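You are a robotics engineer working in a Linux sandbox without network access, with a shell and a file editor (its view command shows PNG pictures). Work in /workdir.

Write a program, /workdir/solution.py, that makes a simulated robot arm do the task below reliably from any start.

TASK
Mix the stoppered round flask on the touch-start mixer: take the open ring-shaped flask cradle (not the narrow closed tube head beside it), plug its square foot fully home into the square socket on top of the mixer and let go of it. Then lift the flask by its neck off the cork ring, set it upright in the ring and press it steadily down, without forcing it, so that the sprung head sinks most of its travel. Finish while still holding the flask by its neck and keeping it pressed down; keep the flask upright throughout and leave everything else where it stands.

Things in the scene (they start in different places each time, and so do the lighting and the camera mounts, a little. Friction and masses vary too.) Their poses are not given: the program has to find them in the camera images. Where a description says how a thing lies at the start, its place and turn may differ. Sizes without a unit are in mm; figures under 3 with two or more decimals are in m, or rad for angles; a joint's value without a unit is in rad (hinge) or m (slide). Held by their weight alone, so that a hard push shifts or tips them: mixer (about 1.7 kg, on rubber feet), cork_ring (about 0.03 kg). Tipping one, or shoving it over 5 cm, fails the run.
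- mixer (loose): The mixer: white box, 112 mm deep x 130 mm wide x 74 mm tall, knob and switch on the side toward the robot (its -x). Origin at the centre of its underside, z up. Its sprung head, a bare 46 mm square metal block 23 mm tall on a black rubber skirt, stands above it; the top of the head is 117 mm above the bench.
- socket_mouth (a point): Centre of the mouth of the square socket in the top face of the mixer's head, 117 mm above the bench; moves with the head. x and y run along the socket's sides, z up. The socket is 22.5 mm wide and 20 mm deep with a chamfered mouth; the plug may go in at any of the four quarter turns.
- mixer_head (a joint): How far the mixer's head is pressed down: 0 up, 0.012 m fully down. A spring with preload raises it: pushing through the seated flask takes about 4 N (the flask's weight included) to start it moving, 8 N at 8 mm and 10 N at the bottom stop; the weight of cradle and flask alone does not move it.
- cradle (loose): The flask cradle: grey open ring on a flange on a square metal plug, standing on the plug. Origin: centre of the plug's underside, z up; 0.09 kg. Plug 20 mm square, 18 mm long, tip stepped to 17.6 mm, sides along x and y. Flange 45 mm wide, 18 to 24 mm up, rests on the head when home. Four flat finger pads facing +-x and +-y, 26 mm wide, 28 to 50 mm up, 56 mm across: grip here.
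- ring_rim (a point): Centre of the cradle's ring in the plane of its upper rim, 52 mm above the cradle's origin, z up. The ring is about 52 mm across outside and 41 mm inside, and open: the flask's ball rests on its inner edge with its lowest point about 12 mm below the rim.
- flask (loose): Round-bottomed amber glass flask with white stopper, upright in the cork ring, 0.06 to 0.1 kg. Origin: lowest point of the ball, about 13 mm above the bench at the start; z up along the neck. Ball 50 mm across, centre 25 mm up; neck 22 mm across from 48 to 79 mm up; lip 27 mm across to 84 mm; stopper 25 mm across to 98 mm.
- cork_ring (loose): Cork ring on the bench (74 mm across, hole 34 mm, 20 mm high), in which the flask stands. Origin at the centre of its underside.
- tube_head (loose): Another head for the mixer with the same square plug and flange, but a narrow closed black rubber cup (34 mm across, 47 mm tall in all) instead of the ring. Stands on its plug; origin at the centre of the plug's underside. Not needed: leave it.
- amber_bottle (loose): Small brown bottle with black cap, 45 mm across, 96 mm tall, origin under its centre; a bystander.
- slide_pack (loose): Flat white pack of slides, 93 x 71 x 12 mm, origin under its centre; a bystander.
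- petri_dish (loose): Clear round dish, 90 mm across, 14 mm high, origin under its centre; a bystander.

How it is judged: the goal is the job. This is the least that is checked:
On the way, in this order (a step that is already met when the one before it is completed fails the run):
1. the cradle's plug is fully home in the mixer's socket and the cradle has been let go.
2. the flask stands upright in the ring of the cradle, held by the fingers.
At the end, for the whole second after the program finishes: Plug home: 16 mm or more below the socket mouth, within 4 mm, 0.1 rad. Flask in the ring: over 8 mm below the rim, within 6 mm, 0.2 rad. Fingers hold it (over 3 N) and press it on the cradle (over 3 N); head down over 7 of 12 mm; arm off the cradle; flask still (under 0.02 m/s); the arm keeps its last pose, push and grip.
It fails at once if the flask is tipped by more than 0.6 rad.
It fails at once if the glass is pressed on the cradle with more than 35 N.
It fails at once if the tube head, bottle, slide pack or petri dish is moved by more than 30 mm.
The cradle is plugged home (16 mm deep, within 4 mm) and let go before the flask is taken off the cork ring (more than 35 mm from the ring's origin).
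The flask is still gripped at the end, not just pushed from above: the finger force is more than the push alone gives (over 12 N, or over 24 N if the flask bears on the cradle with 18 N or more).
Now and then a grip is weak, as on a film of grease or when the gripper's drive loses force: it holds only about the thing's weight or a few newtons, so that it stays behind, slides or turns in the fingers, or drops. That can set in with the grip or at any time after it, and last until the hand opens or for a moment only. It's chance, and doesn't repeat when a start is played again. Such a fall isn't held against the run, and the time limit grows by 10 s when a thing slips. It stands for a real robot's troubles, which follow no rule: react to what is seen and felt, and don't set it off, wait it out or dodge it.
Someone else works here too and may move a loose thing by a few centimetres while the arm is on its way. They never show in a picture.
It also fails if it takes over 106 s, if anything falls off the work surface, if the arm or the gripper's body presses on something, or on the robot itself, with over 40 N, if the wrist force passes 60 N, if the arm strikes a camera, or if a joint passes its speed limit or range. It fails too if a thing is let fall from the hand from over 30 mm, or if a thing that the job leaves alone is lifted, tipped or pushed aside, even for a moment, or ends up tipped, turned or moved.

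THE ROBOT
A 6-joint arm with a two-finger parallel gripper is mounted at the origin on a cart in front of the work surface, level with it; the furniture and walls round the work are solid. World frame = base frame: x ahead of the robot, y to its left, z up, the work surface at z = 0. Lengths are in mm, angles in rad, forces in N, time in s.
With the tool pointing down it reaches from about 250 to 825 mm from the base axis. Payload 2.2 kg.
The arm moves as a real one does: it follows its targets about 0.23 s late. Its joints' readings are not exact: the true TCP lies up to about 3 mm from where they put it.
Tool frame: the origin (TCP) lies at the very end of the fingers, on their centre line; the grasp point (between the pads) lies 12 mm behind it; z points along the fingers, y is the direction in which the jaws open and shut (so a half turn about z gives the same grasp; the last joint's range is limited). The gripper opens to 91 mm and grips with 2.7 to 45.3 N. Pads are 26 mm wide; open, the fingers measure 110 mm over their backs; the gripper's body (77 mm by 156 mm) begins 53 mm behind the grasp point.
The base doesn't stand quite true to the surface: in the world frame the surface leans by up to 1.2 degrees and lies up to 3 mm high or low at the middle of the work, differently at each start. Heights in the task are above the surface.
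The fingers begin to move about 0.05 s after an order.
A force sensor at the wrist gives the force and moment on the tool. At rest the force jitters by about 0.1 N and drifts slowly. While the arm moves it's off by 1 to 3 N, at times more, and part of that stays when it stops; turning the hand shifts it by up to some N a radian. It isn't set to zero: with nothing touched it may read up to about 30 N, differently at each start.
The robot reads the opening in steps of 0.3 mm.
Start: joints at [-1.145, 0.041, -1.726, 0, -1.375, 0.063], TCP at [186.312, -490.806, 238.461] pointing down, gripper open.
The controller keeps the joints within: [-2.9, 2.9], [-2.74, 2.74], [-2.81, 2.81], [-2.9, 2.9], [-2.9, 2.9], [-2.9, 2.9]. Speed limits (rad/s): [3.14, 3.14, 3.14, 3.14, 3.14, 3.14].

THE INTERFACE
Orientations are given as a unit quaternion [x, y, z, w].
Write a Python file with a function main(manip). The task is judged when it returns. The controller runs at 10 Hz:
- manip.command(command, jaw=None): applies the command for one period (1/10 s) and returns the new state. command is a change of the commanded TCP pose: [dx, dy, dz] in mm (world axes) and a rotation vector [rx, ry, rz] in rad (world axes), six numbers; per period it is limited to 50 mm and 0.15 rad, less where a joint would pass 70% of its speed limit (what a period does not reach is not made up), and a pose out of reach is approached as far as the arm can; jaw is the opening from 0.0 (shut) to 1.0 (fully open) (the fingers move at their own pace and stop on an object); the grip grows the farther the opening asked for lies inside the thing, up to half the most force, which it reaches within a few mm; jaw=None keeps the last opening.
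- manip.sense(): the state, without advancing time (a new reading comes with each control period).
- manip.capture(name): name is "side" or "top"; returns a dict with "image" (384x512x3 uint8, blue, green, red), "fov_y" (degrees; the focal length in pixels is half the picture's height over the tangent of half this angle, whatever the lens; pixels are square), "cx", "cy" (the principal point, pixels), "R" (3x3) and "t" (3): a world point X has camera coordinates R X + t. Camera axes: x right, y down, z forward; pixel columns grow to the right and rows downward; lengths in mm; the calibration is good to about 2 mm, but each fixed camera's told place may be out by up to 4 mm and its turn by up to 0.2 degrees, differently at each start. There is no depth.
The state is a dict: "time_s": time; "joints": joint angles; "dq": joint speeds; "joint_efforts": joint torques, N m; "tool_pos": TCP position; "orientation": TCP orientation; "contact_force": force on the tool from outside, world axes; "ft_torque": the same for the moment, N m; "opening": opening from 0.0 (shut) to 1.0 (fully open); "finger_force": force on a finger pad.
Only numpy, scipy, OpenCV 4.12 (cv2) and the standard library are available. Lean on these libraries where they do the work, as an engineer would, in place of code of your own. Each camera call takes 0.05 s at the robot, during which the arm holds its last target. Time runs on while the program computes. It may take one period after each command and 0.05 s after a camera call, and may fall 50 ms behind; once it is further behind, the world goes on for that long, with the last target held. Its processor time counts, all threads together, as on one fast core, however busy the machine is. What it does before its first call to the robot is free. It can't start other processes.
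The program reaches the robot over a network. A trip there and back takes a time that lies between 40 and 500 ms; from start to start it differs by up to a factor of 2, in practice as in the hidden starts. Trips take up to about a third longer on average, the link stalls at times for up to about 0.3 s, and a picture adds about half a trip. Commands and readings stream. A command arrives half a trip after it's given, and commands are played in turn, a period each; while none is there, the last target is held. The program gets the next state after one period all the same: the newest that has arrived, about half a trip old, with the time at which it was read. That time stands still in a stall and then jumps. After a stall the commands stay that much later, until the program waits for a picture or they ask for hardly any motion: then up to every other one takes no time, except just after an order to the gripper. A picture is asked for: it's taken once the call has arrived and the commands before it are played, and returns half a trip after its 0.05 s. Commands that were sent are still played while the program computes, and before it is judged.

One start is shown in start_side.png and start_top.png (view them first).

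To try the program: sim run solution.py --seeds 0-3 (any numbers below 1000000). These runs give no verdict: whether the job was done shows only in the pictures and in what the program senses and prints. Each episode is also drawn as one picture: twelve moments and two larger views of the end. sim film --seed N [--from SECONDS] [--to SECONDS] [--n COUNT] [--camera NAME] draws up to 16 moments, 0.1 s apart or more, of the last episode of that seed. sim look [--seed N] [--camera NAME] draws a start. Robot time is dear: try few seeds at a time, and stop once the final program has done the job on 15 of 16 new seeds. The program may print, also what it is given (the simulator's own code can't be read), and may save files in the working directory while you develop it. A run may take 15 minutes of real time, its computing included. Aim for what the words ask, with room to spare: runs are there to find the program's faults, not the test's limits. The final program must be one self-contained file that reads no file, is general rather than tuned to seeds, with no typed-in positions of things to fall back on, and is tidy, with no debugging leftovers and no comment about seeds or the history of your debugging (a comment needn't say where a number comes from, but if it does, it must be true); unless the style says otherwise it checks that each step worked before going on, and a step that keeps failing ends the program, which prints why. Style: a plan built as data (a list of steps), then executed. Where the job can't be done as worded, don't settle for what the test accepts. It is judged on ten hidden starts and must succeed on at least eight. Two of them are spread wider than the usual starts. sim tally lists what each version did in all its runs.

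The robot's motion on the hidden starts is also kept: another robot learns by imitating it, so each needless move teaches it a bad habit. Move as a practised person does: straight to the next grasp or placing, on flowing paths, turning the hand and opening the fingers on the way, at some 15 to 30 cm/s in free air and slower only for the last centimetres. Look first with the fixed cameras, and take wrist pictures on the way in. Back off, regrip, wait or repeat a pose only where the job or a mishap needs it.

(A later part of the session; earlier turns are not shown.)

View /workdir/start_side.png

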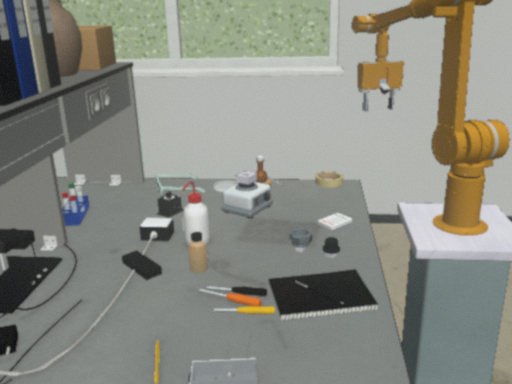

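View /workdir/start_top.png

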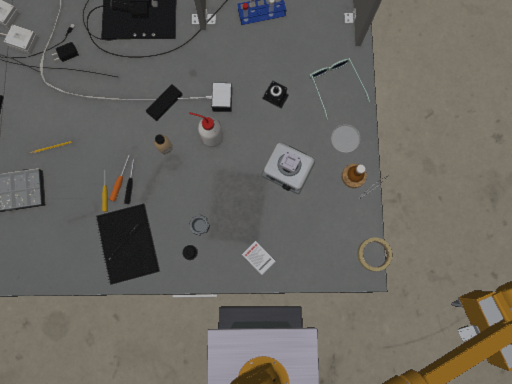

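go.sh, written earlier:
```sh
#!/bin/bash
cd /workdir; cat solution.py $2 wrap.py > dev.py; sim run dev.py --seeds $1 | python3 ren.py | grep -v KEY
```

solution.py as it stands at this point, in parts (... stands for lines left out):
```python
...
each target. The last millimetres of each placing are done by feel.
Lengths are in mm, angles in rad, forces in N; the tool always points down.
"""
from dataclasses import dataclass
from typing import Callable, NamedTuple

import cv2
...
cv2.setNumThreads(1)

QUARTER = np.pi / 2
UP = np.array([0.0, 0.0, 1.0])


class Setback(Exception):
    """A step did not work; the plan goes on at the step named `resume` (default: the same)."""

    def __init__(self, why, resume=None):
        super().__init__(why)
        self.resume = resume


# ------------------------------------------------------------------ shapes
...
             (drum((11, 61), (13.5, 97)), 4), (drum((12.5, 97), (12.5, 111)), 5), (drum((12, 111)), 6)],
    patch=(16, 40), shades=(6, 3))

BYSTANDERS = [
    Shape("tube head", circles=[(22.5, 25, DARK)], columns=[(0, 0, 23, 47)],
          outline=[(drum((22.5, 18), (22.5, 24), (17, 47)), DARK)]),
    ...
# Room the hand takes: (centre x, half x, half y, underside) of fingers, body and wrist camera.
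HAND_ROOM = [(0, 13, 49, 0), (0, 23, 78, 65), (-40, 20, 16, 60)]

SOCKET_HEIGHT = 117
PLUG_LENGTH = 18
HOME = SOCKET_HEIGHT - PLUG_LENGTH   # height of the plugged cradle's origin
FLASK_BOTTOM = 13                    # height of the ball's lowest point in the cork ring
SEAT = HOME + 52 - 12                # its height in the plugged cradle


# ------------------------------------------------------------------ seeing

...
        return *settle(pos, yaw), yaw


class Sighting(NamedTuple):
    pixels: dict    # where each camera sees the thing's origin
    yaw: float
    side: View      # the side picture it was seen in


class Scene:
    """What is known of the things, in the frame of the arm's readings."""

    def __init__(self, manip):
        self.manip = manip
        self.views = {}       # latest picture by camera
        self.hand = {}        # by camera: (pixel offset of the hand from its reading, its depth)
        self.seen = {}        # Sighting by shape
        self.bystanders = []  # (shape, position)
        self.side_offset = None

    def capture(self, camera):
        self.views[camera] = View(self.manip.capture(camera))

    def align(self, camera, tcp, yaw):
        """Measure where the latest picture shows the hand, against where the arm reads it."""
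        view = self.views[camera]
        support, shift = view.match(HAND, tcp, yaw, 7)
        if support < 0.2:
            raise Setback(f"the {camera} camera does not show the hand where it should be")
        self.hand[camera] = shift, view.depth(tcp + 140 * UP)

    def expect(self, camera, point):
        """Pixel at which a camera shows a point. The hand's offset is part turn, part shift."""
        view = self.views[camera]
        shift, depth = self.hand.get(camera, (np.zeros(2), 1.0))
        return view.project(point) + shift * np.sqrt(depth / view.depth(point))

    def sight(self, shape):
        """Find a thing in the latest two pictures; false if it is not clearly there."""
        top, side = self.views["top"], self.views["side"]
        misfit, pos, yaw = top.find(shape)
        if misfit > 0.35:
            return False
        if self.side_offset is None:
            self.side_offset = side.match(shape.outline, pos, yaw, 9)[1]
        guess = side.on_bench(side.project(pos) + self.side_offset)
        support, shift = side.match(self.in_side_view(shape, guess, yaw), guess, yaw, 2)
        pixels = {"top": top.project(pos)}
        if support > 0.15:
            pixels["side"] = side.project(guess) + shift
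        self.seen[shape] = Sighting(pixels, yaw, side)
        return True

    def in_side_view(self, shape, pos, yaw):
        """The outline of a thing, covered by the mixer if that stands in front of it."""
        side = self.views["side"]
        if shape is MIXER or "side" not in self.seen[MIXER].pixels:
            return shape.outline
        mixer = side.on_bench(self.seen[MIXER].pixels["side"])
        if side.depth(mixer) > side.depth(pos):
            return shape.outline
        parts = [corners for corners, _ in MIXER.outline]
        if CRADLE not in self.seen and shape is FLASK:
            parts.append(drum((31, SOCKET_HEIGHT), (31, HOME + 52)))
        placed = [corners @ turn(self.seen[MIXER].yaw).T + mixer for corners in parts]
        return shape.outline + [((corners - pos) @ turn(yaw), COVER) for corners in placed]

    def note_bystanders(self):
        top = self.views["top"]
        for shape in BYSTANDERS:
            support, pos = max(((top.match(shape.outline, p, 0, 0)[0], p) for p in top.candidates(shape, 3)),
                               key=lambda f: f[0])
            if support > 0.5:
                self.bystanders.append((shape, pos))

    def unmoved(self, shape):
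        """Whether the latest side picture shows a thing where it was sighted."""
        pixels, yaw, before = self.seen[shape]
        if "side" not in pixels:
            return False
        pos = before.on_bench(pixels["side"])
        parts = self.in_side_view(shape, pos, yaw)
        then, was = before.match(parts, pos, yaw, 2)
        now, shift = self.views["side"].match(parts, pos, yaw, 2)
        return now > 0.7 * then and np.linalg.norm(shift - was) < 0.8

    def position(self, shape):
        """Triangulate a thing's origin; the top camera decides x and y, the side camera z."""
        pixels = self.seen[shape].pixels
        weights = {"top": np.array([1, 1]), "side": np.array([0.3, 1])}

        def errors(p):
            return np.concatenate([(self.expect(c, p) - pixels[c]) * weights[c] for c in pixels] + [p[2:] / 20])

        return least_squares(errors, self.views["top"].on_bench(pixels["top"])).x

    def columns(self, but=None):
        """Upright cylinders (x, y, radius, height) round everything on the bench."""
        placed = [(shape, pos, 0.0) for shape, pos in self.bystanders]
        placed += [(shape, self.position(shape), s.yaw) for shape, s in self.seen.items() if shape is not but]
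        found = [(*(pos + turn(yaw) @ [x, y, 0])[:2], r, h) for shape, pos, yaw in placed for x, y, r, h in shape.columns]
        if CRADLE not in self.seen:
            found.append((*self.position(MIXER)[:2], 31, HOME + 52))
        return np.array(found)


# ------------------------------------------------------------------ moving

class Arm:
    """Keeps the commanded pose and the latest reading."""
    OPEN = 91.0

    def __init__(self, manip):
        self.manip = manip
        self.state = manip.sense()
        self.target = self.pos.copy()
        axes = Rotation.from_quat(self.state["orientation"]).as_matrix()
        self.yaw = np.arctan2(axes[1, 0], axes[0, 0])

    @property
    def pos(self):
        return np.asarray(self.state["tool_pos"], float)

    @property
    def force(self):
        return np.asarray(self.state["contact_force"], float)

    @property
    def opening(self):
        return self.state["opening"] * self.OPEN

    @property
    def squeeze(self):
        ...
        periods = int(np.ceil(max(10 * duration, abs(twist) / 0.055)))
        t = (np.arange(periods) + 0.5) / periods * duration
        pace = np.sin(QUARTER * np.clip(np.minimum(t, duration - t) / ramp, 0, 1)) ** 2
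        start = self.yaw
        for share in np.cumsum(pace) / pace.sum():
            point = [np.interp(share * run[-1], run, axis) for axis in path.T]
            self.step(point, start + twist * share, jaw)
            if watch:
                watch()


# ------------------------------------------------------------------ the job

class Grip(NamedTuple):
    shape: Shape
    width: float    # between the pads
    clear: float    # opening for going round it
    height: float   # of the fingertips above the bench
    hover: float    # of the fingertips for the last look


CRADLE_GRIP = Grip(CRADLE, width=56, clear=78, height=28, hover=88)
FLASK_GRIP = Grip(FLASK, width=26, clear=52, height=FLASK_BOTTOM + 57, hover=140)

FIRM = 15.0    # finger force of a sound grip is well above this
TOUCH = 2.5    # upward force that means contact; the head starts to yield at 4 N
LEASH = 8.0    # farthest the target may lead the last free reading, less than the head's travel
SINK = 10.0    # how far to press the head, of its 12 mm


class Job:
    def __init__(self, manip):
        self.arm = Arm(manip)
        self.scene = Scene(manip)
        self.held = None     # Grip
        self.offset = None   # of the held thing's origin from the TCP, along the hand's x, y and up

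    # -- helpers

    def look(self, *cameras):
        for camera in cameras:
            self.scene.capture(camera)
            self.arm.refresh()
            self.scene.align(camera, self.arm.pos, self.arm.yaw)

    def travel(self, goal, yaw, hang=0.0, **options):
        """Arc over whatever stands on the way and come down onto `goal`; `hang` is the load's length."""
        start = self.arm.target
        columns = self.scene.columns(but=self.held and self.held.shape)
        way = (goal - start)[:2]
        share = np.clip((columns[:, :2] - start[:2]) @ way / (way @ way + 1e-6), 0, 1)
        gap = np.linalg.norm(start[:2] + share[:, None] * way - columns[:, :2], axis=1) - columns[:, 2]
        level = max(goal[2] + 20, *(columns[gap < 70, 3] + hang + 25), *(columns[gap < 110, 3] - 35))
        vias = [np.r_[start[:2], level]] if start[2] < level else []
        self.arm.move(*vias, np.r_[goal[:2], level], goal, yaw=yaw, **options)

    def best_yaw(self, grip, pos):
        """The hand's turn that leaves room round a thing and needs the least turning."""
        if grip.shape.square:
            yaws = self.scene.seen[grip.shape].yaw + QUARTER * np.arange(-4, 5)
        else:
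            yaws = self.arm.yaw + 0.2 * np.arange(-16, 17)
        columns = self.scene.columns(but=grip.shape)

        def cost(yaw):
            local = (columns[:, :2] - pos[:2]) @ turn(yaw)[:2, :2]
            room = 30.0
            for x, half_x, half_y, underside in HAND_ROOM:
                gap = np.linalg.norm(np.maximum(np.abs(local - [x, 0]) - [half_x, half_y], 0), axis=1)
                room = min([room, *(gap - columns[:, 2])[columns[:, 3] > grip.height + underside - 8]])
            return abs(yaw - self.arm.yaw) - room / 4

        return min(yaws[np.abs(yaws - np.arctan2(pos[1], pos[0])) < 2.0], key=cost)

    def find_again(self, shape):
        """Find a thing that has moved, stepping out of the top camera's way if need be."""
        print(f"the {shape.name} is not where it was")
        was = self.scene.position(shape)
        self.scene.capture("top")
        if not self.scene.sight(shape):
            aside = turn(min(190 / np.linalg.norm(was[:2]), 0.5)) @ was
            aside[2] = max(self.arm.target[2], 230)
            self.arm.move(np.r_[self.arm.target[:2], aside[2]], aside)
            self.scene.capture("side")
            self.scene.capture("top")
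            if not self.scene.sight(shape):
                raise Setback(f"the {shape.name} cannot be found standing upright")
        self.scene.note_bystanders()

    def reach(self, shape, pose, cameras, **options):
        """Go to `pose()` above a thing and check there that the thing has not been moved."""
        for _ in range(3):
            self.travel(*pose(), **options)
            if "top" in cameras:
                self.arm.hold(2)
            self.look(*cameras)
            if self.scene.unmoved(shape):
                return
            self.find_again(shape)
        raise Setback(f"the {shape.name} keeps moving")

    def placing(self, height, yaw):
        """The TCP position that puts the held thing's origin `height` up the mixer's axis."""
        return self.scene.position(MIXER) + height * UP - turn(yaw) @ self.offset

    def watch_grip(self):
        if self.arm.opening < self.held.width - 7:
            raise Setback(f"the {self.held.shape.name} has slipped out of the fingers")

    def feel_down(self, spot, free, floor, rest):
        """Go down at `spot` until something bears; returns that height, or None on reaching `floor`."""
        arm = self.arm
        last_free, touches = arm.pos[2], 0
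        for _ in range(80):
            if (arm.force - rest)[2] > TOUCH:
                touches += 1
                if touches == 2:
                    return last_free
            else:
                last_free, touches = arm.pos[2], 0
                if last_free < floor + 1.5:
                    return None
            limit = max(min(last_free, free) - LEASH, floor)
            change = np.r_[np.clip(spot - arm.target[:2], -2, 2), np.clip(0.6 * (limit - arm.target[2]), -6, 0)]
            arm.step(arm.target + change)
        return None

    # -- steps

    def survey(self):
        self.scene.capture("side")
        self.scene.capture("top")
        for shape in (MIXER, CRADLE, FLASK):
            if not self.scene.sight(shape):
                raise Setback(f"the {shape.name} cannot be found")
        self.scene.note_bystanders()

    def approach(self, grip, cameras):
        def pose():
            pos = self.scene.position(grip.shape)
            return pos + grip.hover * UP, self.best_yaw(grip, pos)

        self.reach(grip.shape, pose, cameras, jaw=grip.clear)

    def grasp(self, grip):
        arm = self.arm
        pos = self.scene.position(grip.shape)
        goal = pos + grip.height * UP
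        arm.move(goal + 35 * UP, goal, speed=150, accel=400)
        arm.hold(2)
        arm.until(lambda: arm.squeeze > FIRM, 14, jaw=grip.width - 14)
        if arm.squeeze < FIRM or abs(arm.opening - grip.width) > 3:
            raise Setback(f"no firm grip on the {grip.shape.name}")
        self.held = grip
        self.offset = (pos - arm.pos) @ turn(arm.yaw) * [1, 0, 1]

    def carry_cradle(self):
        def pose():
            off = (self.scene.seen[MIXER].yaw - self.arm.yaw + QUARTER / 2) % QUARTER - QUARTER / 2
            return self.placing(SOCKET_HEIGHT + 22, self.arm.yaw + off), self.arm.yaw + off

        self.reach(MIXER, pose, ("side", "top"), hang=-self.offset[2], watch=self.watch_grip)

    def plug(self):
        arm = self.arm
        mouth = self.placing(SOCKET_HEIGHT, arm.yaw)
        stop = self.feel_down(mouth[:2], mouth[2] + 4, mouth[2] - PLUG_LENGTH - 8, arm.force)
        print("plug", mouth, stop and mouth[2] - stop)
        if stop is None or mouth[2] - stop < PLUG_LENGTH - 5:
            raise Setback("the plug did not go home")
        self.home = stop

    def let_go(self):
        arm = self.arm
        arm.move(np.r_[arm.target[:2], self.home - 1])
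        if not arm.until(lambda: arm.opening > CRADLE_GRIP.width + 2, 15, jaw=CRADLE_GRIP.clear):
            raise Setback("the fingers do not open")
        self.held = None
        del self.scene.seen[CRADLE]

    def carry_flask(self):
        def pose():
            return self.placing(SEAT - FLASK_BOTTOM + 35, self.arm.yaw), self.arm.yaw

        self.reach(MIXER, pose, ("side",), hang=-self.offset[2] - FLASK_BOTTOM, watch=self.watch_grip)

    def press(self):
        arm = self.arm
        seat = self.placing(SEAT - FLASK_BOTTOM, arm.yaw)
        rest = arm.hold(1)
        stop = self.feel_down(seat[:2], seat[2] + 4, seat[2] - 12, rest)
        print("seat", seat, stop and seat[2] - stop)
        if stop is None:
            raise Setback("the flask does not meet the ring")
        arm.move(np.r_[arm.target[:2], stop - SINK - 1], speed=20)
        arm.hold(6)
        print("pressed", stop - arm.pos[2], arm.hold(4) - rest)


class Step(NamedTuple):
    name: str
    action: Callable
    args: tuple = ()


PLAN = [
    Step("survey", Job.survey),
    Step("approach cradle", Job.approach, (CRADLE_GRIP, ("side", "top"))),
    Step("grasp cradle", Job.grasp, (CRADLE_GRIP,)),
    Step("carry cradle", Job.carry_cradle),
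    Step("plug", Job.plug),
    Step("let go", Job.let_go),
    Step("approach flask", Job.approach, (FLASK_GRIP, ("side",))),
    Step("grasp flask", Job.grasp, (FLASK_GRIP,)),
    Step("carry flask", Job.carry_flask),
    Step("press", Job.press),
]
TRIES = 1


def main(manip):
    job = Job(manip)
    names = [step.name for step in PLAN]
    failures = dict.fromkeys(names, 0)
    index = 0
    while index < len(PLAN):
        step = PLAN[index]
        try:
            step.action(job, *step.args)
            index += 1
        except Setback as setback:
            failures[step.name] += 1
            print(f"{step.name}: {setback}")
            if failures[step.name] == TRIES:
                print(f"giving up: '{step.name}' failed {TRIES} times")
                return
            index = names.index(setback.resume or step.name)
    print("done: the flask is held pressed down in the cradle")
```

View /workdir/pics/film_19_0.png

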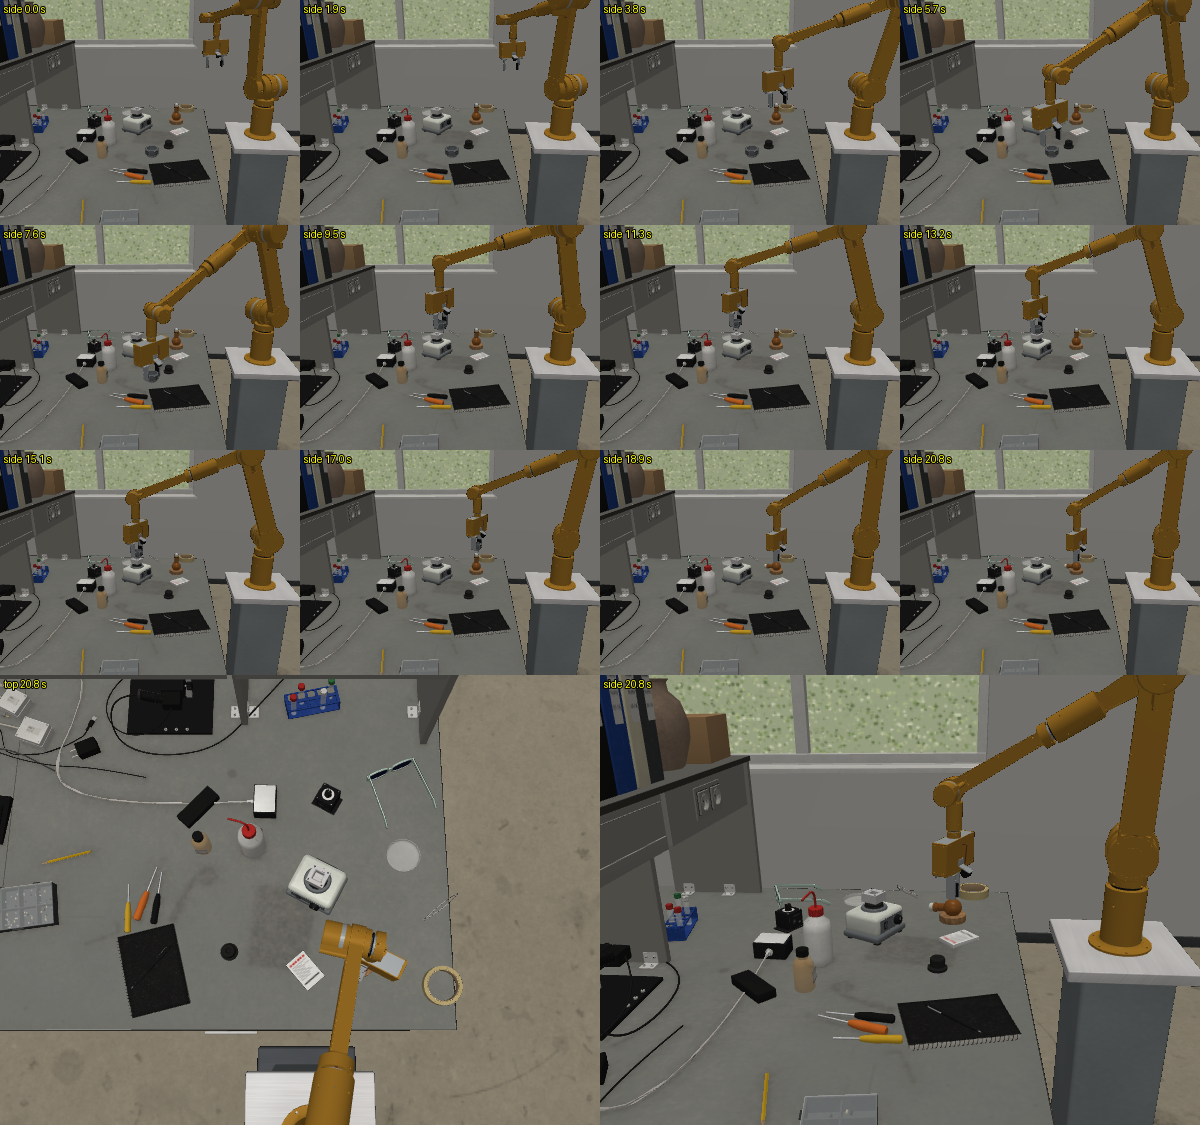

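```bash
cd /workdir; cat > t6.py <<'E'
import solution as S,pickle,numpy as np,cv2
np.set_printoptions(precision=2,suppress=True,linewidth=180)
log,shots=pickle.load(open('data/r2.pkl','rb'))
for st,n,r,s,c in shots:
    v=S.View(r);print(st,n,round(s['time_s'],2),s['tool_pos'],c, v.find(S.CRADLE) if n=='top' else '')
for st,c,j,s in log:
    if 4.3<s['time_s']<4.7:print(s['time_s'],s['tool_pos'])
I=[]
for k in range(3):
    log,shots=pickle.load(open('data/r%d.pkl'%k,'rb'))
    for st,n,r,s,c in shots:
        if st=='carry cradle':
            v=S.View(r);_,h=v.match(S.HAND,s['tool_pos'],c[3],7)
            I.append(cv2.resize(cv2.getRectSubPix(r['image'],(90,90),tuple(v.project(s['tool_pos']-[0,0,30]).round())),(540,540),interpolation=2))
            if n=='side':
                sc,sh=v.match(S.CRADLE.outline,s['tool_pos']-[0,0,29],c[3],8);print(k,h,sc,sh-h)
cv2.imwrite('pics/v2.png',np.vstack([np.hstack(I[0::2]),np.hstack(I[1::2])]))
E
python3 t6.py
```

View /workdir/pics/v2.png

```text
survey side 0.31 [ 186.19 -490.42  237.64] [ 186.2  -490.43  237.64   -1.21] 
survey top 0.82 [ 186.19 -490.43  237.64] [ 186.2  -490.43  237.64   -1.21] (np.float64(0.1092626728973769), array([625.45, 243.03,   0.  ]), np.float64(1.772595714594046))
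approach cradle side 5.65 [626.21 242.98  84.46] [626.61 243.98  83.08   0.2 ] 
approach cradle top 6.16 [626.68 243.59  83.92] [626.61 243.98  83.08   0.2 ] (np.float64(0.36198576751923023), array([647.52, 193.79,   0.  ]), np.float64(1.9834954084936207))
approach cradle top 6.62 [626.7  243.63  83.9 ] [626.61 243.98  83.08   0.2 ] (np.float64(0.47198507033239206), array([621.89, 309.89,   0.  ]), np.float64(1.0471975511965979))
approach cradle side 9.16 [530.47 403.47 231.64] [529.38 405.36 230.     0.2 ] 
approach cradle top 9.62 [529.61 404.82 230.85] [529.38 405.36 230.     0.2 ] (np.float64(0.1165910802526412), array([642.07, 234.14,   0.  ]), np.float64(1.772595714594046))
approach cradle side 12.19 [638.65 231.22  90.63] [638.49 231.3   89.35   0.2 ] 
approach cradle top 12.67 [638.61 230.96  90.19] [638.49 231.3   89.35   0.2 ] (np.float64(0.4591510864257437), array([279.67, 169.91,   0.  ]), np.float64(-0.4926990816987242))
carry cradle side 17.66 [643.54  29.05 171.09] [643.28  29.2  169.62  -0.41] 
carry cradle top 18.18 [643.43  28.73 170.48] [643.28  29.2  169.62  -0.41] (np.float64(0.5331724986843931), array([572.46, 376.51,   0.  ]), np.float64(0.936297857297023))
approach flask side 24.91 [ 512.14 -205.54  140.28] [ 511.53 -206.02  137.53   -0.41] 
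4.3333 [515.53  63.74 137.99]
4.4417 [530.69  88.91 133.63]
4.5417 [544.7  112.18 129.59]
4.6417 [558.95 135.53 125.54]
0 [0.1 3.6] 0.28873858 [-0.4 -1.1]
1 [0.6 0.4] 0.3179726 [-0.1  0.2]
2 [-2.1  3.3] 0.2844322 [ 0.2 -1.3]
```

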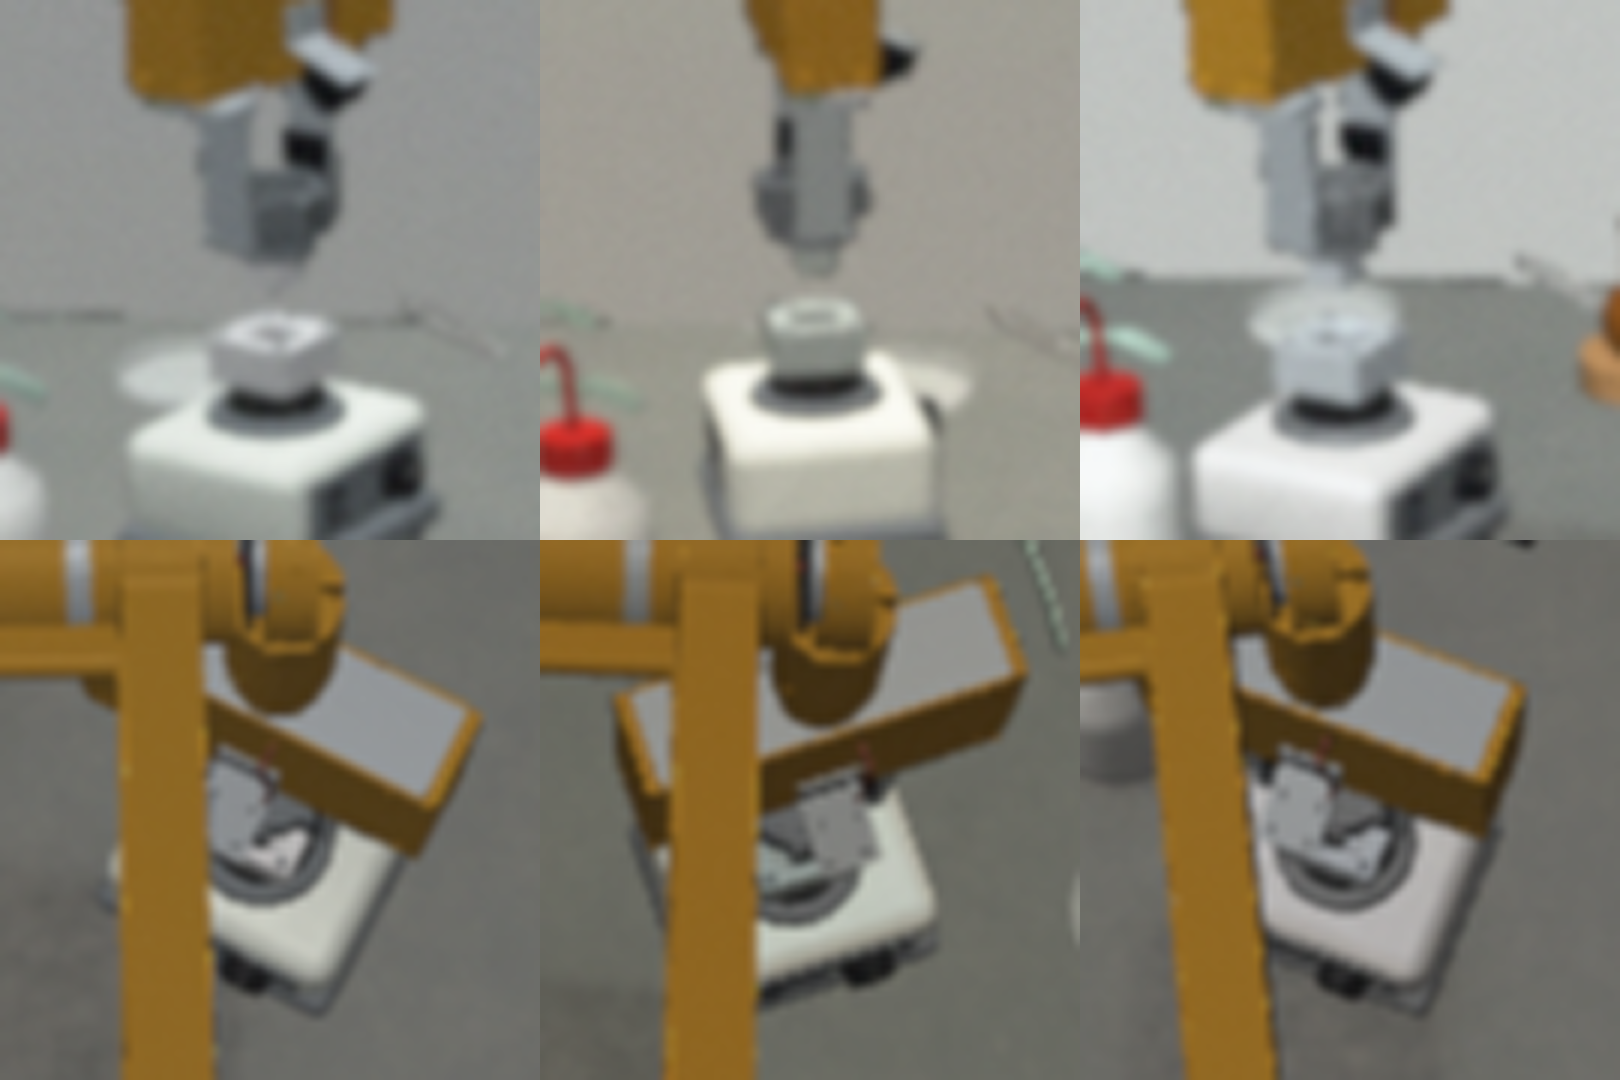

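```bash
cd /workdir; python3 - <<'E'
s=open('solution.py').read()
s=s.replace("from dataclasses import dataclass\n","from dataclasses import dataclass, replace\n")
s=s.replace('''SOCKET_HEIGHT = 117
PLUG_LENGTH = 18
HOME = SOCKET_HEIGHT - PLUG_LENGTH   # height of the plugged cradle's origin
FLASK_BOTTOM = 13                    # height of the ball's lowest point in the cork ring
SEAT = HOME + 52 - 12                # its height in the plugged cradle

''','')
s=s.replace('''UP = np.array([0.0, 0.0, 1.0])
''','''UP = np.array([0.0, 0.0, 1.0])

SOCKET_HEIGHT = 117
PLUG_LENGTH = 18
HOME = SOCKET_HEIGHT - PLUG_LENGTH   # height of the plugged cradle's origin
RIM = HOME + 52                      # and of its rim
FLASK_BOTTOM = 13                    # height of the ball's lowest point in the cork ring
SEAT = RIM - 12 - FLASK_BOTTOM       # how much higher the flask stands in the plugged cradle
''')
s=s.replace('''BYSTANDERS = [''','''LOADED_MIXER = replace(
    MIXER, name="mixer with the cradle",
    circles=[MIXER.circles[1]] + [(r, z + HOME, contrast) for r, z, contrast in CRADLE.circles],
    outline=MIXER.outline + [(drum((23, SOCKET_HEIGHT), (31, HOME + 28), (31, RIM)), COVER)],
    columns=MIXER.columns + [(0, 0, 31, RIM)],
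    drawing=MIXER.drawing[:5] + [(corners + HOME * UP, *(tone + 5 for tone in tones))
                                 for corners, *tones in CRADLE.drawing],
    patch=(14, 105), shades=(9, 8))

BYSTANDERS = [''')
a=s.index('class Sighting(');b=s.index('# ------------------------------------------------------------------ moving')
s=s[:a]+'''class Sighting(NamedTuple):
    pixels: dict    # by camera: where it shows the thing's origin
    yaw: float
    views: dict     # by camera: the picture it was seen in


class Scene:
    """What is known of the things, in the frame of the arm's readings."""

    def __init__(self, manip):
        self.manip = manip
        self.views = {}       # latest picture by camera
        self.hand = {}        # by camera: (pixel offset of the hand from its reading, its depth)
        self.seen = {}        # Sighting by shape
        self.mixer = MIXER    # LOADED_MIXER once the cradle is in
        self.bystanders = []  # (shape, position)
        self.side_offset = None

    def capture(self, *cameras):
        for camera in cameras:
            self.views[camera] = View(self.manip.capture(camera))

    def hand_shift(self, camera, tcp, yaw):
        """How many pixels the latest picture shows the hand away from where the arm reads it."""
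        support, shift = self.views[camera].match(HAND, tcp, yaw, 7)
        if support < 0.2:
            raise Setback(f"the {camera} camera does not show the hand where it should be")
        return shift

    def align(self, camera, tcp, yaw):
        self.hand[camera] = self.hand_shift(camera, tcp, yaw), self.views[camera].depth(tcp + 140 * UP)

    def expect(self, camera, point):
        """Pixel at which a camera shows a point of the arm's frame."""
        view = self.views[camera]
        shift, depth = self.hand.get(camera, (np.zeros(2), 1.0))
        # Of a camera's error, the turn is the same at any depth and the shift shrinks with it.
        return view.project(point) + shift * np.sqrt(depth / view.depth(point))

    def side_outline(self, shape, pos, yaw):
        """The outline of a thing, covered by the mixer if that stands between it and the side camera."""
        if shape in (MIXER, LOADED_MIXER):
            return shape.outline
        side, mixer = self.views["side"], self.seen[self.mixer]
        at = side.on_bench(mixer.pixels["side"])
        if side.depth(at) > side.depth(pos):
            return shape.outline
        return shape.outline + [((corners @ turn(mixer.yaw).T + at - pos) @ turn(yaw), COVER)
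                                for corners, _ in self.mixer.outline]

    def sight(self, shape):
        """Find a thing in the latest two pictures; false if it is not clearly there."""
        top, side = self.views["top"], self.views["side"]
        misfit, pos, yaw = top.find(shape)
        if misfit > 0.3:
            return False
        if self.side_offset is None:
            self.side_offset = side.match(shape.outline, pos, yaw, 9)[1]
        guess = side.on_bench(side.project(pos) + self.side_offset)
        support, shift = side.match(self.side_outline(shape, guess, yaw), guess, yaw, 2)
        if support < 0.15:
            shift = np.zeros(2)   # hidden from the side: it stands on the same bench as the mixer
        self.seen[shape] = Sighting({"top": top.project(pos), "side": side.project(guess) + shift},
                                    yaw, dict(self.views))
        return True

    def note_bystanders(self):
        top = self.views["top"]
        for shape in BYSTANDERS:
            fits = [(top.match(shape.outline, p, 0, 0)[0], p) for p in top.candidates(shape, 3)]
            support, pos = max(fits, key=lambda fit: fit[0])
            if support > 0.5:
                self.bystanders.append((shape, pos))

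    def follow(self, shape):
        """Follow a thing into the latest side picture: how far it has moved, or None if lost."""
        pixels, yaw, before = self.seen[shape]
        side, top = self.views["side"], self.views["top"]
        pos = side.on_bench(pixels["side"])
        parts = self.side_outline(shape, pos, yaw)
        then, was = before["side"].match(parts, pos, yaw, 1)
        now, shift = side.match(parts, pos, yaw, 1)
        if now > 0.8 * then > 0 and np.linalg.norm(shift - was) < 0.7:
            return 0.0
        new = side.on_bench(pixels["side"] + side.match(parts, pos, yaw, 18)[1] - was)
        now, shift = side.match(self.side_outline(shape, new, yaw), new, yaw, 0)
        if now < max(0.7 * then, 0.15):
            return None
        side_pixel = side.project(new) + shift - was
        # Seen from the side, level and far are hard to tell apart; the top picture settles it if it can.
        old = top.on_bench(pixels["top"])
        new = old + side.on_bench(side_pixel) - pos
        then, was = before["top"].match(shape.outline, old, yaw, 0)
        now, shift = top.match(shape.outline, new, yaw, 0)
        top_pixel = top.project(new) + (shift - was if now > 0.4 * then else 0)
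        self.seen[shape] = Sighting({"top": top_pixel, "side": side_pixel}, yaw, dict(self.views))
        return np.linalg.norm(new - old)

    def position(self, shape):
        """Triangulate a thing's origin; the top camera decides x and y, the side camera z."""
        pixels = self.seen[shape].pixels
        weights = {"top": np.array([1, 1]), "side": np.array([0.3, 1])}
        return least_squares(lambda p: np.concatenate([(self.expect(c, p) - pixels[c]) * weights[c] for c in pixels]),
                             self.views["top"].on_bench(pixels["top"])).x

    def sag(self, parts, pos, yaw, offset, reach):
        """How far below `pos` the side picture shows `parts`; 0 unless that fits clearly better."""
        side = self.views["side"]
        pos = pos + side.on_bench(side.project(pos * [1, 1, 0]) + offset) - pos * [1, 1, 0]
        fits = {drop: side.match(parts, pos - drop * UP, yaw, 0)[0] for drop in range(*reach, 3)}
        drop = max(fits, key=fits.get)
        return drop if fits[drop] > 1.2 * fits[0] else 0

    def plugged(self):
        """Note that the cradle has become part of the mixer."""
        self.seen.pop(CRADLE, None)
        self.seen.setdefault(LOADED_MIXER, self.seen.pop(MIXER))
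        self.mixer = LOADED_MIXER

    def columns(self, but=None):
        """Upright cylinders (x, y, radius, height) round the things on the bench."""
        placed = [(shape, pos, 0.0) for shape, pos in self.bystanders]
        placed += [(shape, self.position(shape), s.yaw) for shape, s in self.seen.items() if shape is not but]
        return np.array([(*(pos + turn(yaw) @ [x, y, 0])[:2], r, h)
                         for shape, pos, yaw in placed for x, y, r, h in shape.columns])


'''+s[b:]
s=s.replace('''            self.step(point, start + twist * share, jaw)
''','''            self.step(point, start + twist * share, jaw if widening or share > 0.5 else None)
''').replace('''        start = self.yaw
''','''        start, widening = self.yaw, jaw is not None and jaw > self.opening
''')
a=s.index('class Grip(')
s=s[:a]+'''class Grip(NamedTuple):
    shape: Shape
    width: float    # between the pads
    clear: float    # opening for going round it
    height: float   # of the fingertips above the bench
    hover: float    # of the fingertips for the last look


CRADLE_GRIP = Grip(CRADLE, width=56, clear=78, height=28, hover=88)
# The pads lie along the neck and close on its lip.
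FLASK_GRIP = Grip(FLASK, width=26, clear=52, height=FLASK_BOTTOM + 57, hover=140)

FIRM = 16.0    # a sound grip's finger force is above this
TOUCH = 2.5    # upward force that means contact; the head starts to yield at 4 N
LEASH = 11.0   # farthest the target may lead the last free reading: the head's spring can take it up
SINK = 10.0    # how far to press the head, of its 12 mm
# Where to try the plug, along the hand's x and y, after each miss.
SEARCH = [(0, 0), (3.5, 0), (-3.5, 0), (0, 3.5), (0, -3.5), (4, 4), (-4, -4), (4, -4), (-4, 4)]


class Job:
    """The steps of the plan and what they hand on to each other."""

    def __init__(self, manip):
        self.arm = Arm(manip)
        self.scene = Scene(manip)
        self.held = None     # Grip
        self.offset = None   # of the held thing's origin from the TCP, along the hand's x, y and up
        self.misses = 0      # of the socket
        self.sure = False    # the plug was felt to go home
        self.rest = None     # force reading while the flask hangs free
        self.seat = None     # TCP position at which the flask meets the ring

    # -- helpers

    def travel(self, goal, yaw, hang=0.0, **options):
        """Arc over whatever stands on the way and come down onto `goal`; `hang` is the load's length."""
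        start = self.arm.target
        way = (goal - start)[:2]
        if np.linalg.norm(way) < 8 or np.linalg.norm(way) < 60 and start[2] > goal[2] - 10:
            return self.arm.move(goal, yaw=yaw, **options)
        columns = self.scene.columns(but=self.held and self.held.shape)
        share = np.clip((columns[:, :2] - start[:2]) @ way / (way @ way), 0, 1)
        gap = np.linalg.norm(start[:2] + share[:, None] * way - columns[:, :2], axis=1) - columns[:, 2]
        level = max(goal[2] + 20, *(columns[gap < 70, 3] + hang + 30), *(columns[gap < 110, 3] - 35))
        vias = [np.r_[start[:2], level]] if start[2] < level else []
        self.arm.move(*vias, np.r_[goal[:2], level], goal, yaw=yaw, **options)

    def best_yaw(self, grip, pos):
        """The hand's turn that leaves room round a thing and needs the least turning."""
        if grip.shape.square:
            yaws = self.scene.seen[grip.shape].yaw + QUARTER * np.arange(-4, 5)
        else:
            yaws = self.arm.yaw + 0.2 * np.arange(-16, 17)
        columns = self.scene.columns(but=grip.shape)

        def cost(yaw):
            local = (columns[:, :2] - pos[:2]) @ turn(yaw)[:2, :2]
            room = 30.0
            for x, half_x, half_y, underside in HAND_ROOM:
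                gap = np.linalg.norm(np.maximum(np.abs(local - [x, 0]) - [half_x, half_y], 0), axis=1)
                room = min([room, *(gap - columns[:, 2])[columns[:, 3] > grip.height + underside - 8]])
            return abs(yaw - self.arm.yaw) - room / 4

        return min(yaws[np.abs(yaws - np.arctan2(pos[1], pos[0])) < 2.0], key=cost)

    def find_again(self, shape):
        """Step out of the top camera's way and search the bench for a thing."""
        arm, scene = self.arm, self.scene
        was = scene.position(shape)
        aside = turn(min(190 / np.linalg.norm(was[:2]), 0.5)) @ was
        aside[2] = max(arm.target[2], 230)
        arm.move(np.r_[arm.target[:2], aside[2]], aside)
        scene.capture("side", "top")
        scene.note_bystanders()
        if not scene.sight(shape):
            raise Setback(f"the {shape.name} cannot be found standing upright", fatal=True)

    def reach(self, shape, pose, align, **options):
        """Go to `pose()` above a thing and check there that it has not been moved meanwhile."""
        arm, scene = self.arm, self.scene
        for _ in range(4):
            self.travel(*pose(), **options)
            if align:
                arm.hold(2)
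            for camera in ("side", "top") if align else ("side",):
                scene.capture(camera)
                arm.refresh()
                if align:
                    scene.align(camera, arm.pos, arm.yaw)
            moved = scene.follow(shape)
            if moved is None:
                print(f"lost sight of the {shape.name}")
                self.find_again(shape)
            elif moved < 5:
                return
            else:
                print(f"the {shape.name} has moved by {moved:.0f} mm")
        raise Setback(f"the {shape.name} keeps moving")

    def placing(self, height, yaw):
        """The TCP position that puts the held thing's origin `height` up the mixer's axis."""
        return self.scene.position(self.scene.mixer) + height * UP - turn(yaw) @ self.offset

    def close_on(self, grip, pos):
        arm = self.arm
        arm.until(lambda: arm.squeeze > FIRM, 12, jaw=grip.width - 14)
        self.held = grip
        self.offset = (pos - arm.pos) @ turn(arm.yaw) * [1, 0, 1]
        return arm.squeeze > FIRM and abs(arm.opening - grip.width) < 3

    def open_from(self, grip):
        if not self.arm.until(lambda: self.arm.opening > grip.width + 3, 15, jaw=grip.clear):
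            raise Setback("the fingers do not open")
        self.held = None

    def watch_grip(self):
        name = self.held.shape.name
        if self.arm.opening < self.held.width - 7:
            self.held = None
            raise Setback(f"the {name} has slipped out of the fingers", resume=f"approach {name}")

    def note_sag(self, parts):
        """Allow for the held thing having slid down between the fingers."""
        arm = self.arm
        hand = self.scene.hand_shift("side", arm.pos, arm.yaw)
        sag = self.scene.sag(parts, arm.pos + turn(arm.yaw) @ self.offset, arm.yaw, hand, (-9, 37))
        if abs(sag) > 6:
            print(f"the {self.held.shape.name} has slid {sag} mm in the fingers")
            self.offset[2] -= sag

    def feel_down(self, spot, free, floor, rest):
        """Go down at `spot` until something bears; returns that height, or None on reaching `floor`.

        Down to `free` nothing is expected. Below it the target waits for the late readings.
        """
        arm = self.arm
        last_free, touches = arm.pos[2], 0
        for _ in range(60):
            if (arm.force - rest)[2] > TOUCH:
                touches += 1
                if touches == 2:
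                    return last_free
            else:
                last_free, touches = arm.pos[2], 0
                if last_free < floor + 2:
                    break
            limit = max(min(last_free, free) - LEASH, floor)
            change = np.r_[np.clip(spot - arm.target[:2], -2, 2), np.clip(0.6 * (limit - arm.target[2]), -6, 0)]
            arm.step(arm.target + change)
        return None

    # -- steps

    def survey(self):
        self.scene.capture("side", "top")
        for shape in (MIXER, CRADLE, FLASK):
            if not self.scene.sight(shape):
                raise Setback(f"the {shape.name} cannot be found")
        self.scene.note_bystanders()

    def approach(self, grip, align):
        def pose():
            pos = self.scene.position(grip.shape)
            return pos + grip.hover * UP, self.best_yaw(grip, pos)

        self.reach(grip.shape, pose, align, jaw=grip.clear)

    def grasp(self, grip):
        arm, name = self.arm, grip.shape.name
        pos = self.scene.position(grip.shape)
        goal, rest = pos + grip.height * UP, arm.force

        def watch_way():
            if (arm.force - rest)[2] > 7:
                arm.move(pos + grip.hover * UP, accel=3000)
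                raise Setback(f"the fingers struck something above the {name}", resume=f"approach {name}")

        arm.move(goal + 35 * UP, goal, speed=150, accel=400, watch=watch_way)
        arm.until(watch_way, 2)
        if not self.close_on(grip, pos):
            why = f"no firm grip on the {name} ({arm.opening:.0f} mm, {arm.squeeze:.0f} N)"
            self.open_from(grip)
            raise Setback(why, resume=f"approach {name}")

    def carry_cradle(self):
        def pose():
            off = (self.scene.seen[MIXER].yaw - self.arm.yaw + QUARTER / 2) % QUARTER - QUARTER / 2
            return self.placing(SOCKET_HEIGHT + 25, self.arm.yaw + off), self.arm.yaw + off

        self.reach(MIXER, pose, True, hang=-self.offset[2], watch=self.watch_grip)
        self.watch_grip()
        self.note_sag(CRADLE.outline)

    def plug(self):
        arm = self.arm
        mouth = self.placing(SOCKET_HEIGHT, arm.yaw)
        spot = mouth[:2] + turn(arm.yaw)[:2, :2] @ SEARCH[self.misses]
        stop = self.feel_down(spot, mouth[2] + 4, mouth[2] - PLUG_LENGTH - 7, arm.force)
        depth = None if stop is None else mouth[2] - stop
        print("plug", depth)
        if depth is not None and depth < 8:
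            self.misses += 1
            raise Setback("the plug stands on the head", resume="carry cradle")
        self.sure = depth is not None and abs(depth - PLUG_LENGTH) < 4

    def let_go(self):
        arm, scene = self.arm, self.scene
        spot = arm.pos
        self.open_from(CRADLE_GRIP)
        if not self.sure:
            mixer = scene.position(MIXER)
            arm.move(np.r_[spot[:2], mixer[2] + RIM + PLUG_LENGTH + 25])
            scene.capture("side")
            offset = scene.expect("side", mixer) - scene.views["side"].project(mixer)
            proud = -scene.sag(CRADLE.outline, mixer + HOME * UP, 0.0, offset, (-24, 4))
            if proud > 3:
                pos = np.r_[spot[:2] + (turn(arm.yaw) @ self.offset)[:2], mixer[2] + HOME + proud]
                arm.move(np.r_[spot[:2], pos[2] + CRADLE_GRIP.height], speed=100)
                arm.hold(2)
                self.close_on(CRADLE_GRIP, pos)
                self.misses += 1
                raise Setback(f"the cradle stands {proud} mm proud of its home", resume="carry cradle")
        scene.plugged()

    def carry_flask(self):
        def pose():
            return self.placing(SEAT + 38, self.arm.yaw), self.arm.yaw

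        self.reach(LOADED_MIXER, pose, False, hang=-self.offset[2] - FLASK_BOTTOM, watch=self.watch_grip)
        self.watch_grip()
        self.note_sag(FLASK.outline[1:3])
        self.rest = self.arm.force

    def seat_flask(self):
        arm = self.arm
        self.seat = self.placing(SEAT, arm.yaw)
        stop = self.feel_down(self.seat[:2], self.seat[2] + 4, self.seat[2] - 9, self.rest)
        print("seat", stop and self.seat[2] - stop, arm.opening)
        slid = abs(self.offset[2] + FLASK_GRIP.height) > 6
        if stop is None or slid or abs(self.seat[2] - stop) > 6 or arm.squeeze < FIRM:
            self.regrip_flask()
            raise Setback("the flask has slid in the fingers")
        self.seat[2] = stop

    def regrip_flask(self):
        """Take a fresh grip on the flask while it stands in the ring."""
        arm = self.arm
        pos = self.scene.position(LOADED_MIXER) + SEAT * UP
        self.open_from(FLASK_GRIP)
        arm.move(pos + FLASK_GRIP.height * UP, speed=60)
        arm.hold(3)
        if not self.close_on(FLASK_GRIP, pos) and arm.opening < FLASK_GRIP.width - 7:
            raise Setback("the flask does not stand in the ring", fatal=True)

    def press(self):
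        arm = self.arm
        arm.move(self.seat - (SINK + 2) * UP, speed=20)
        for _ in range(4):
            arm.hold(6)
            push = (arm.hold(3) - self.rest)[2]
            sunk = self.seat[2] - arm.pos[2]
            print("pressed", sunk, push, arm.squeeze, arm.opening)
            if arm.squeeze < FIRM or push < 4 + sunk / 2 - 2.5:
                self.regrip_flask()
                raise Setback("the flask slides in the fingers under the push", resume="seat flask")
            if abs(sunk - SINK) < 1.5 and push < 14:
                return
            arm.move(arm.target - (SINK - sunk if push < 14 else -2) * UP, speed=20)
        raise Setback("the head does not settle at most of its travel", resume="press")


class Step(NamedTuple):
    name: str
    action: Callable
    args: tuple = ()
    tries: int = 4


PLAN = [
    Step("survey", Job.survey, tries=2),
    Step("approach cradle", Job.approach, (CRADLE_GRIP, True)),
    Step("grasp cradle", Job.grasp, (CRADLE_GRIP,)),
    Step("carry cradle", Job.carry_cradle),
    Step("plug", Job.plug, tries=len(SEARCH) - 2),
    Step("let go", Job.let_go, tries=3),
    Step("approach flask", Job.approach, (FLASK_GRIP, False)),
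    Step("grasp flask", Job.grasp, (FLASK_GRIP,)),
    Step("carry flask", Job.carry_flask),
    Step("seat flask", Job.seat_flask),
    Step("press", Job.press),
]


def main(manip):
    job = Job(manip)
    names = [step.name for step in PLAN]
    failures = dict.fromkeys(names, 0)
    index = 0
    while index < len(PLAN):
        step = PLAN[index]
        try:
            step.action(job, *step.args)
            index += 1
        except Setback as setback:
            failures[step.name] += 1
            if setback.fatal or failures[step.name] == step.tries:
                print(f"giving up at '{step.name}': {setback}")
                return
            print(f"{step.name}: {setback}")
            index = names.index(setback.resume or step.name)
    print("done: the flask is held pressed down in the cradle")
'''
s=s.replace('''    def __init__(self, why, resume=None):
        super().__init__(why)
        self.resume = resume
''','''    def __init__(self, why, resume=None, fatal=False):
        super().__init__(why)
        self.resume, self.fatal = resume, fatal
''')
open('solution.py','w').write(s)
E
cat > t7.py <<'E'
import solution as S,pickle,numpy as np,cv2,time
np.set_printoptions(precision=2,suppress=True,linewidth=180)
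for k in range(3):
    log,shots=pickle.load(open('data/r%d.pkl'%k,'rb'))
    class M:
        i=0
        def capture(s,n): s.i+=1;return shots[s.i-1][2]
        def sense(s): return shots[max(s.i-1,0)][3]
    m=M();j=S.Job(m);j.survey();sc=j.scene;p=sc.position(S.CRADLE)
    sc.capture('side','top');t=time.time();print(sc.follow(S.CRADLE),sc.position(S.CRADLE)-p,sc.follow(S.MIXER),sc.follow(S.FLASK),time.time()-t)
    for i,(st,n,r,s,c) in enumerate(shots):
        if st=='carry cradle' and n=='side':
            m.i=i;sc.capture('side');h=sc.hand_shift('side',s['tool_pos'],c[3])
            print([sc.sag(S.CRADLE.outline,s['tool_pos']-[0,0,29-d],c[3],h,(-9,37)) for d in (0,9,15)])
E
python3 t7.py; ./go.sh 0-3
```

```text
0.0 [0. 0. 0.] None 0.0 0.12130856513977051
[0, 6, 12]
0.0 [0. 0. 0.] None 0.0 0.09977054595947266
[0, 9, 15]
21.432865589826868 [20.79 -8.88  0.99] None 0.0 0.11985254287719727
[0, 6, 12]
seed 0: ran (23.85 s, 0.11 s of it while the program computed)
  peaks (forces smoothed over 0.04 s; joint_speed as a share of its limit): {'wrist_N': 5.94, 'joint_speed': 0.24}
  printed:
    13.0 plug 19.20091328636343
    21.3 seat -4.961418127680474 25.39171046868156
    22.1 pressed 9.70723265625648 6.747688446250733 22.66132101416588 25.39171046868156
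    22.1 done: the flask is held pressed down in the cradle
    survey@0.0 approach_cradle@0.7 grasp_cradle@5.6 carry_cradle@7.3 plug@10.6 let_go@13.0 approach_flask@13.4 grasp_flask@15.5 carry_flask@17.5 seat_flask@20.1 press@21.3
seed 1: ran (24.12 s, 0.16 s of it while the program computed)
  peaks (forces smoothed over 0.04 s; joint_speed as a share of its limit): {'wrist_N': 6.35, 'joint_speed': 0.25}
  printed:
    13.4 plug 17.183881174843094
    21.6 seat -5.785531648429952 25.39171046868156
    22.6 pressed 9.7555426635478 7.493379503586226 22.642796337604523 25.39171046868156
    22.6 done: the flask is held pressed down in the cradle
    survey@0.0 approach_cradle@0.7 grasp_cradle@5.7 carry_cradle@7.6 plug@11.2 let_go@13.4 approach_flask@13.8 grasp_flask@15.9 carry_flask@17.8 seat_flask@20.4 press@21.6
seed 2: ran (35.88 s, 0.23 s of it while the program computed)
  peaks (forces smoothed over 0.04 s; joint_speed as a share of its limit): {'wrist_N': 8.9, 'joint_speed': 0.21}; upsets: ['cradle was moved 19 mm at 4.5 s']
  printed:
    6.2 the cradle has moved by 19 mm
    14.3 plug -1.7824008134637666
    14.3 plug: the plug stands on the head
    17.3 plug 3.1792255443556883
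    17.3 plug: the plug stands on the head
    20.9 plug 3.1573200885505344
    20.9 plug: the plug stands on the head
    24.2 plug 2.1192648488755026
    24.2 plug: the plug stands on the head
    27.7 plug 4.873923338236153
    27.7 plug: the plug stands on the head
    31.0 plug -6.873410495214046
    31.0 plug: the plug stands on the head
    34.2 plug 1.9415803126052253
    34.2 giving up at 'plug': the plug stands on the head
    survey@0.0 approach_cradle@1.0 grasp_cradle@7.9 carry_cradle@9.8 plug@13.1 carry_cradle@14.3 plug@16.1 carry_cradle@17.3 plug@19.5 carry_cradle@20.9 plug@22.9 carry_cradle@24.2 plug@26.2 carry_cradle@27.7 plug@29.7 carry_cradle@31.0 plug@32.8
seed 3: ran (32.38 s, 0.11 s of it while the program computed)
  peaks (forces smoothed over 0.04 s; joint_speed as a share of its limit): {'wrist_N': 7.6, 'joint_speed': 0.21}; upsets: ['cradle was moved 25 mm at 3.9 s']
  printed:
    6.0 the cradle has moved by 25 mm
    15.3 plug 11.441640877540607
    25.7 seat -6.153449000059965 24.779862023653088
    27.5 seat flask: the flask has slid in the fingers
    28.5 seat -0.2649279479872746 24.779862023653088
    29.6 pressed 8.324575247538462 8.063715130286358 22.64981299638748 24.779862023653088
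    30.7 pressed 9.772814398648705 8.51497946013945 22.64975130558014 24.779862023653088
    30.7 done: the flask is held pressed down in the cradle
    survey@0.0 approach_cradle@0.9 grasp_cradle@7.8 carry_cradle@9.7 plug@13.0 let_go@15.3 approach_flask@17.4 grasp_flask@19.6 carry_flask@21.7 seat_flask@24.4 seat_flask@27.5 press@28.5
seed 0 drawn, picture: /workdir/pics/film_23_0.png
seed 1 drawn, picture: /workdir/pics/film_23_1.png
seed 2 drawn, picture: /workdir/pics/film_23_2.png
seed 3 drawn, picture: /workdir/pics/film_23_3.png
4 run
```

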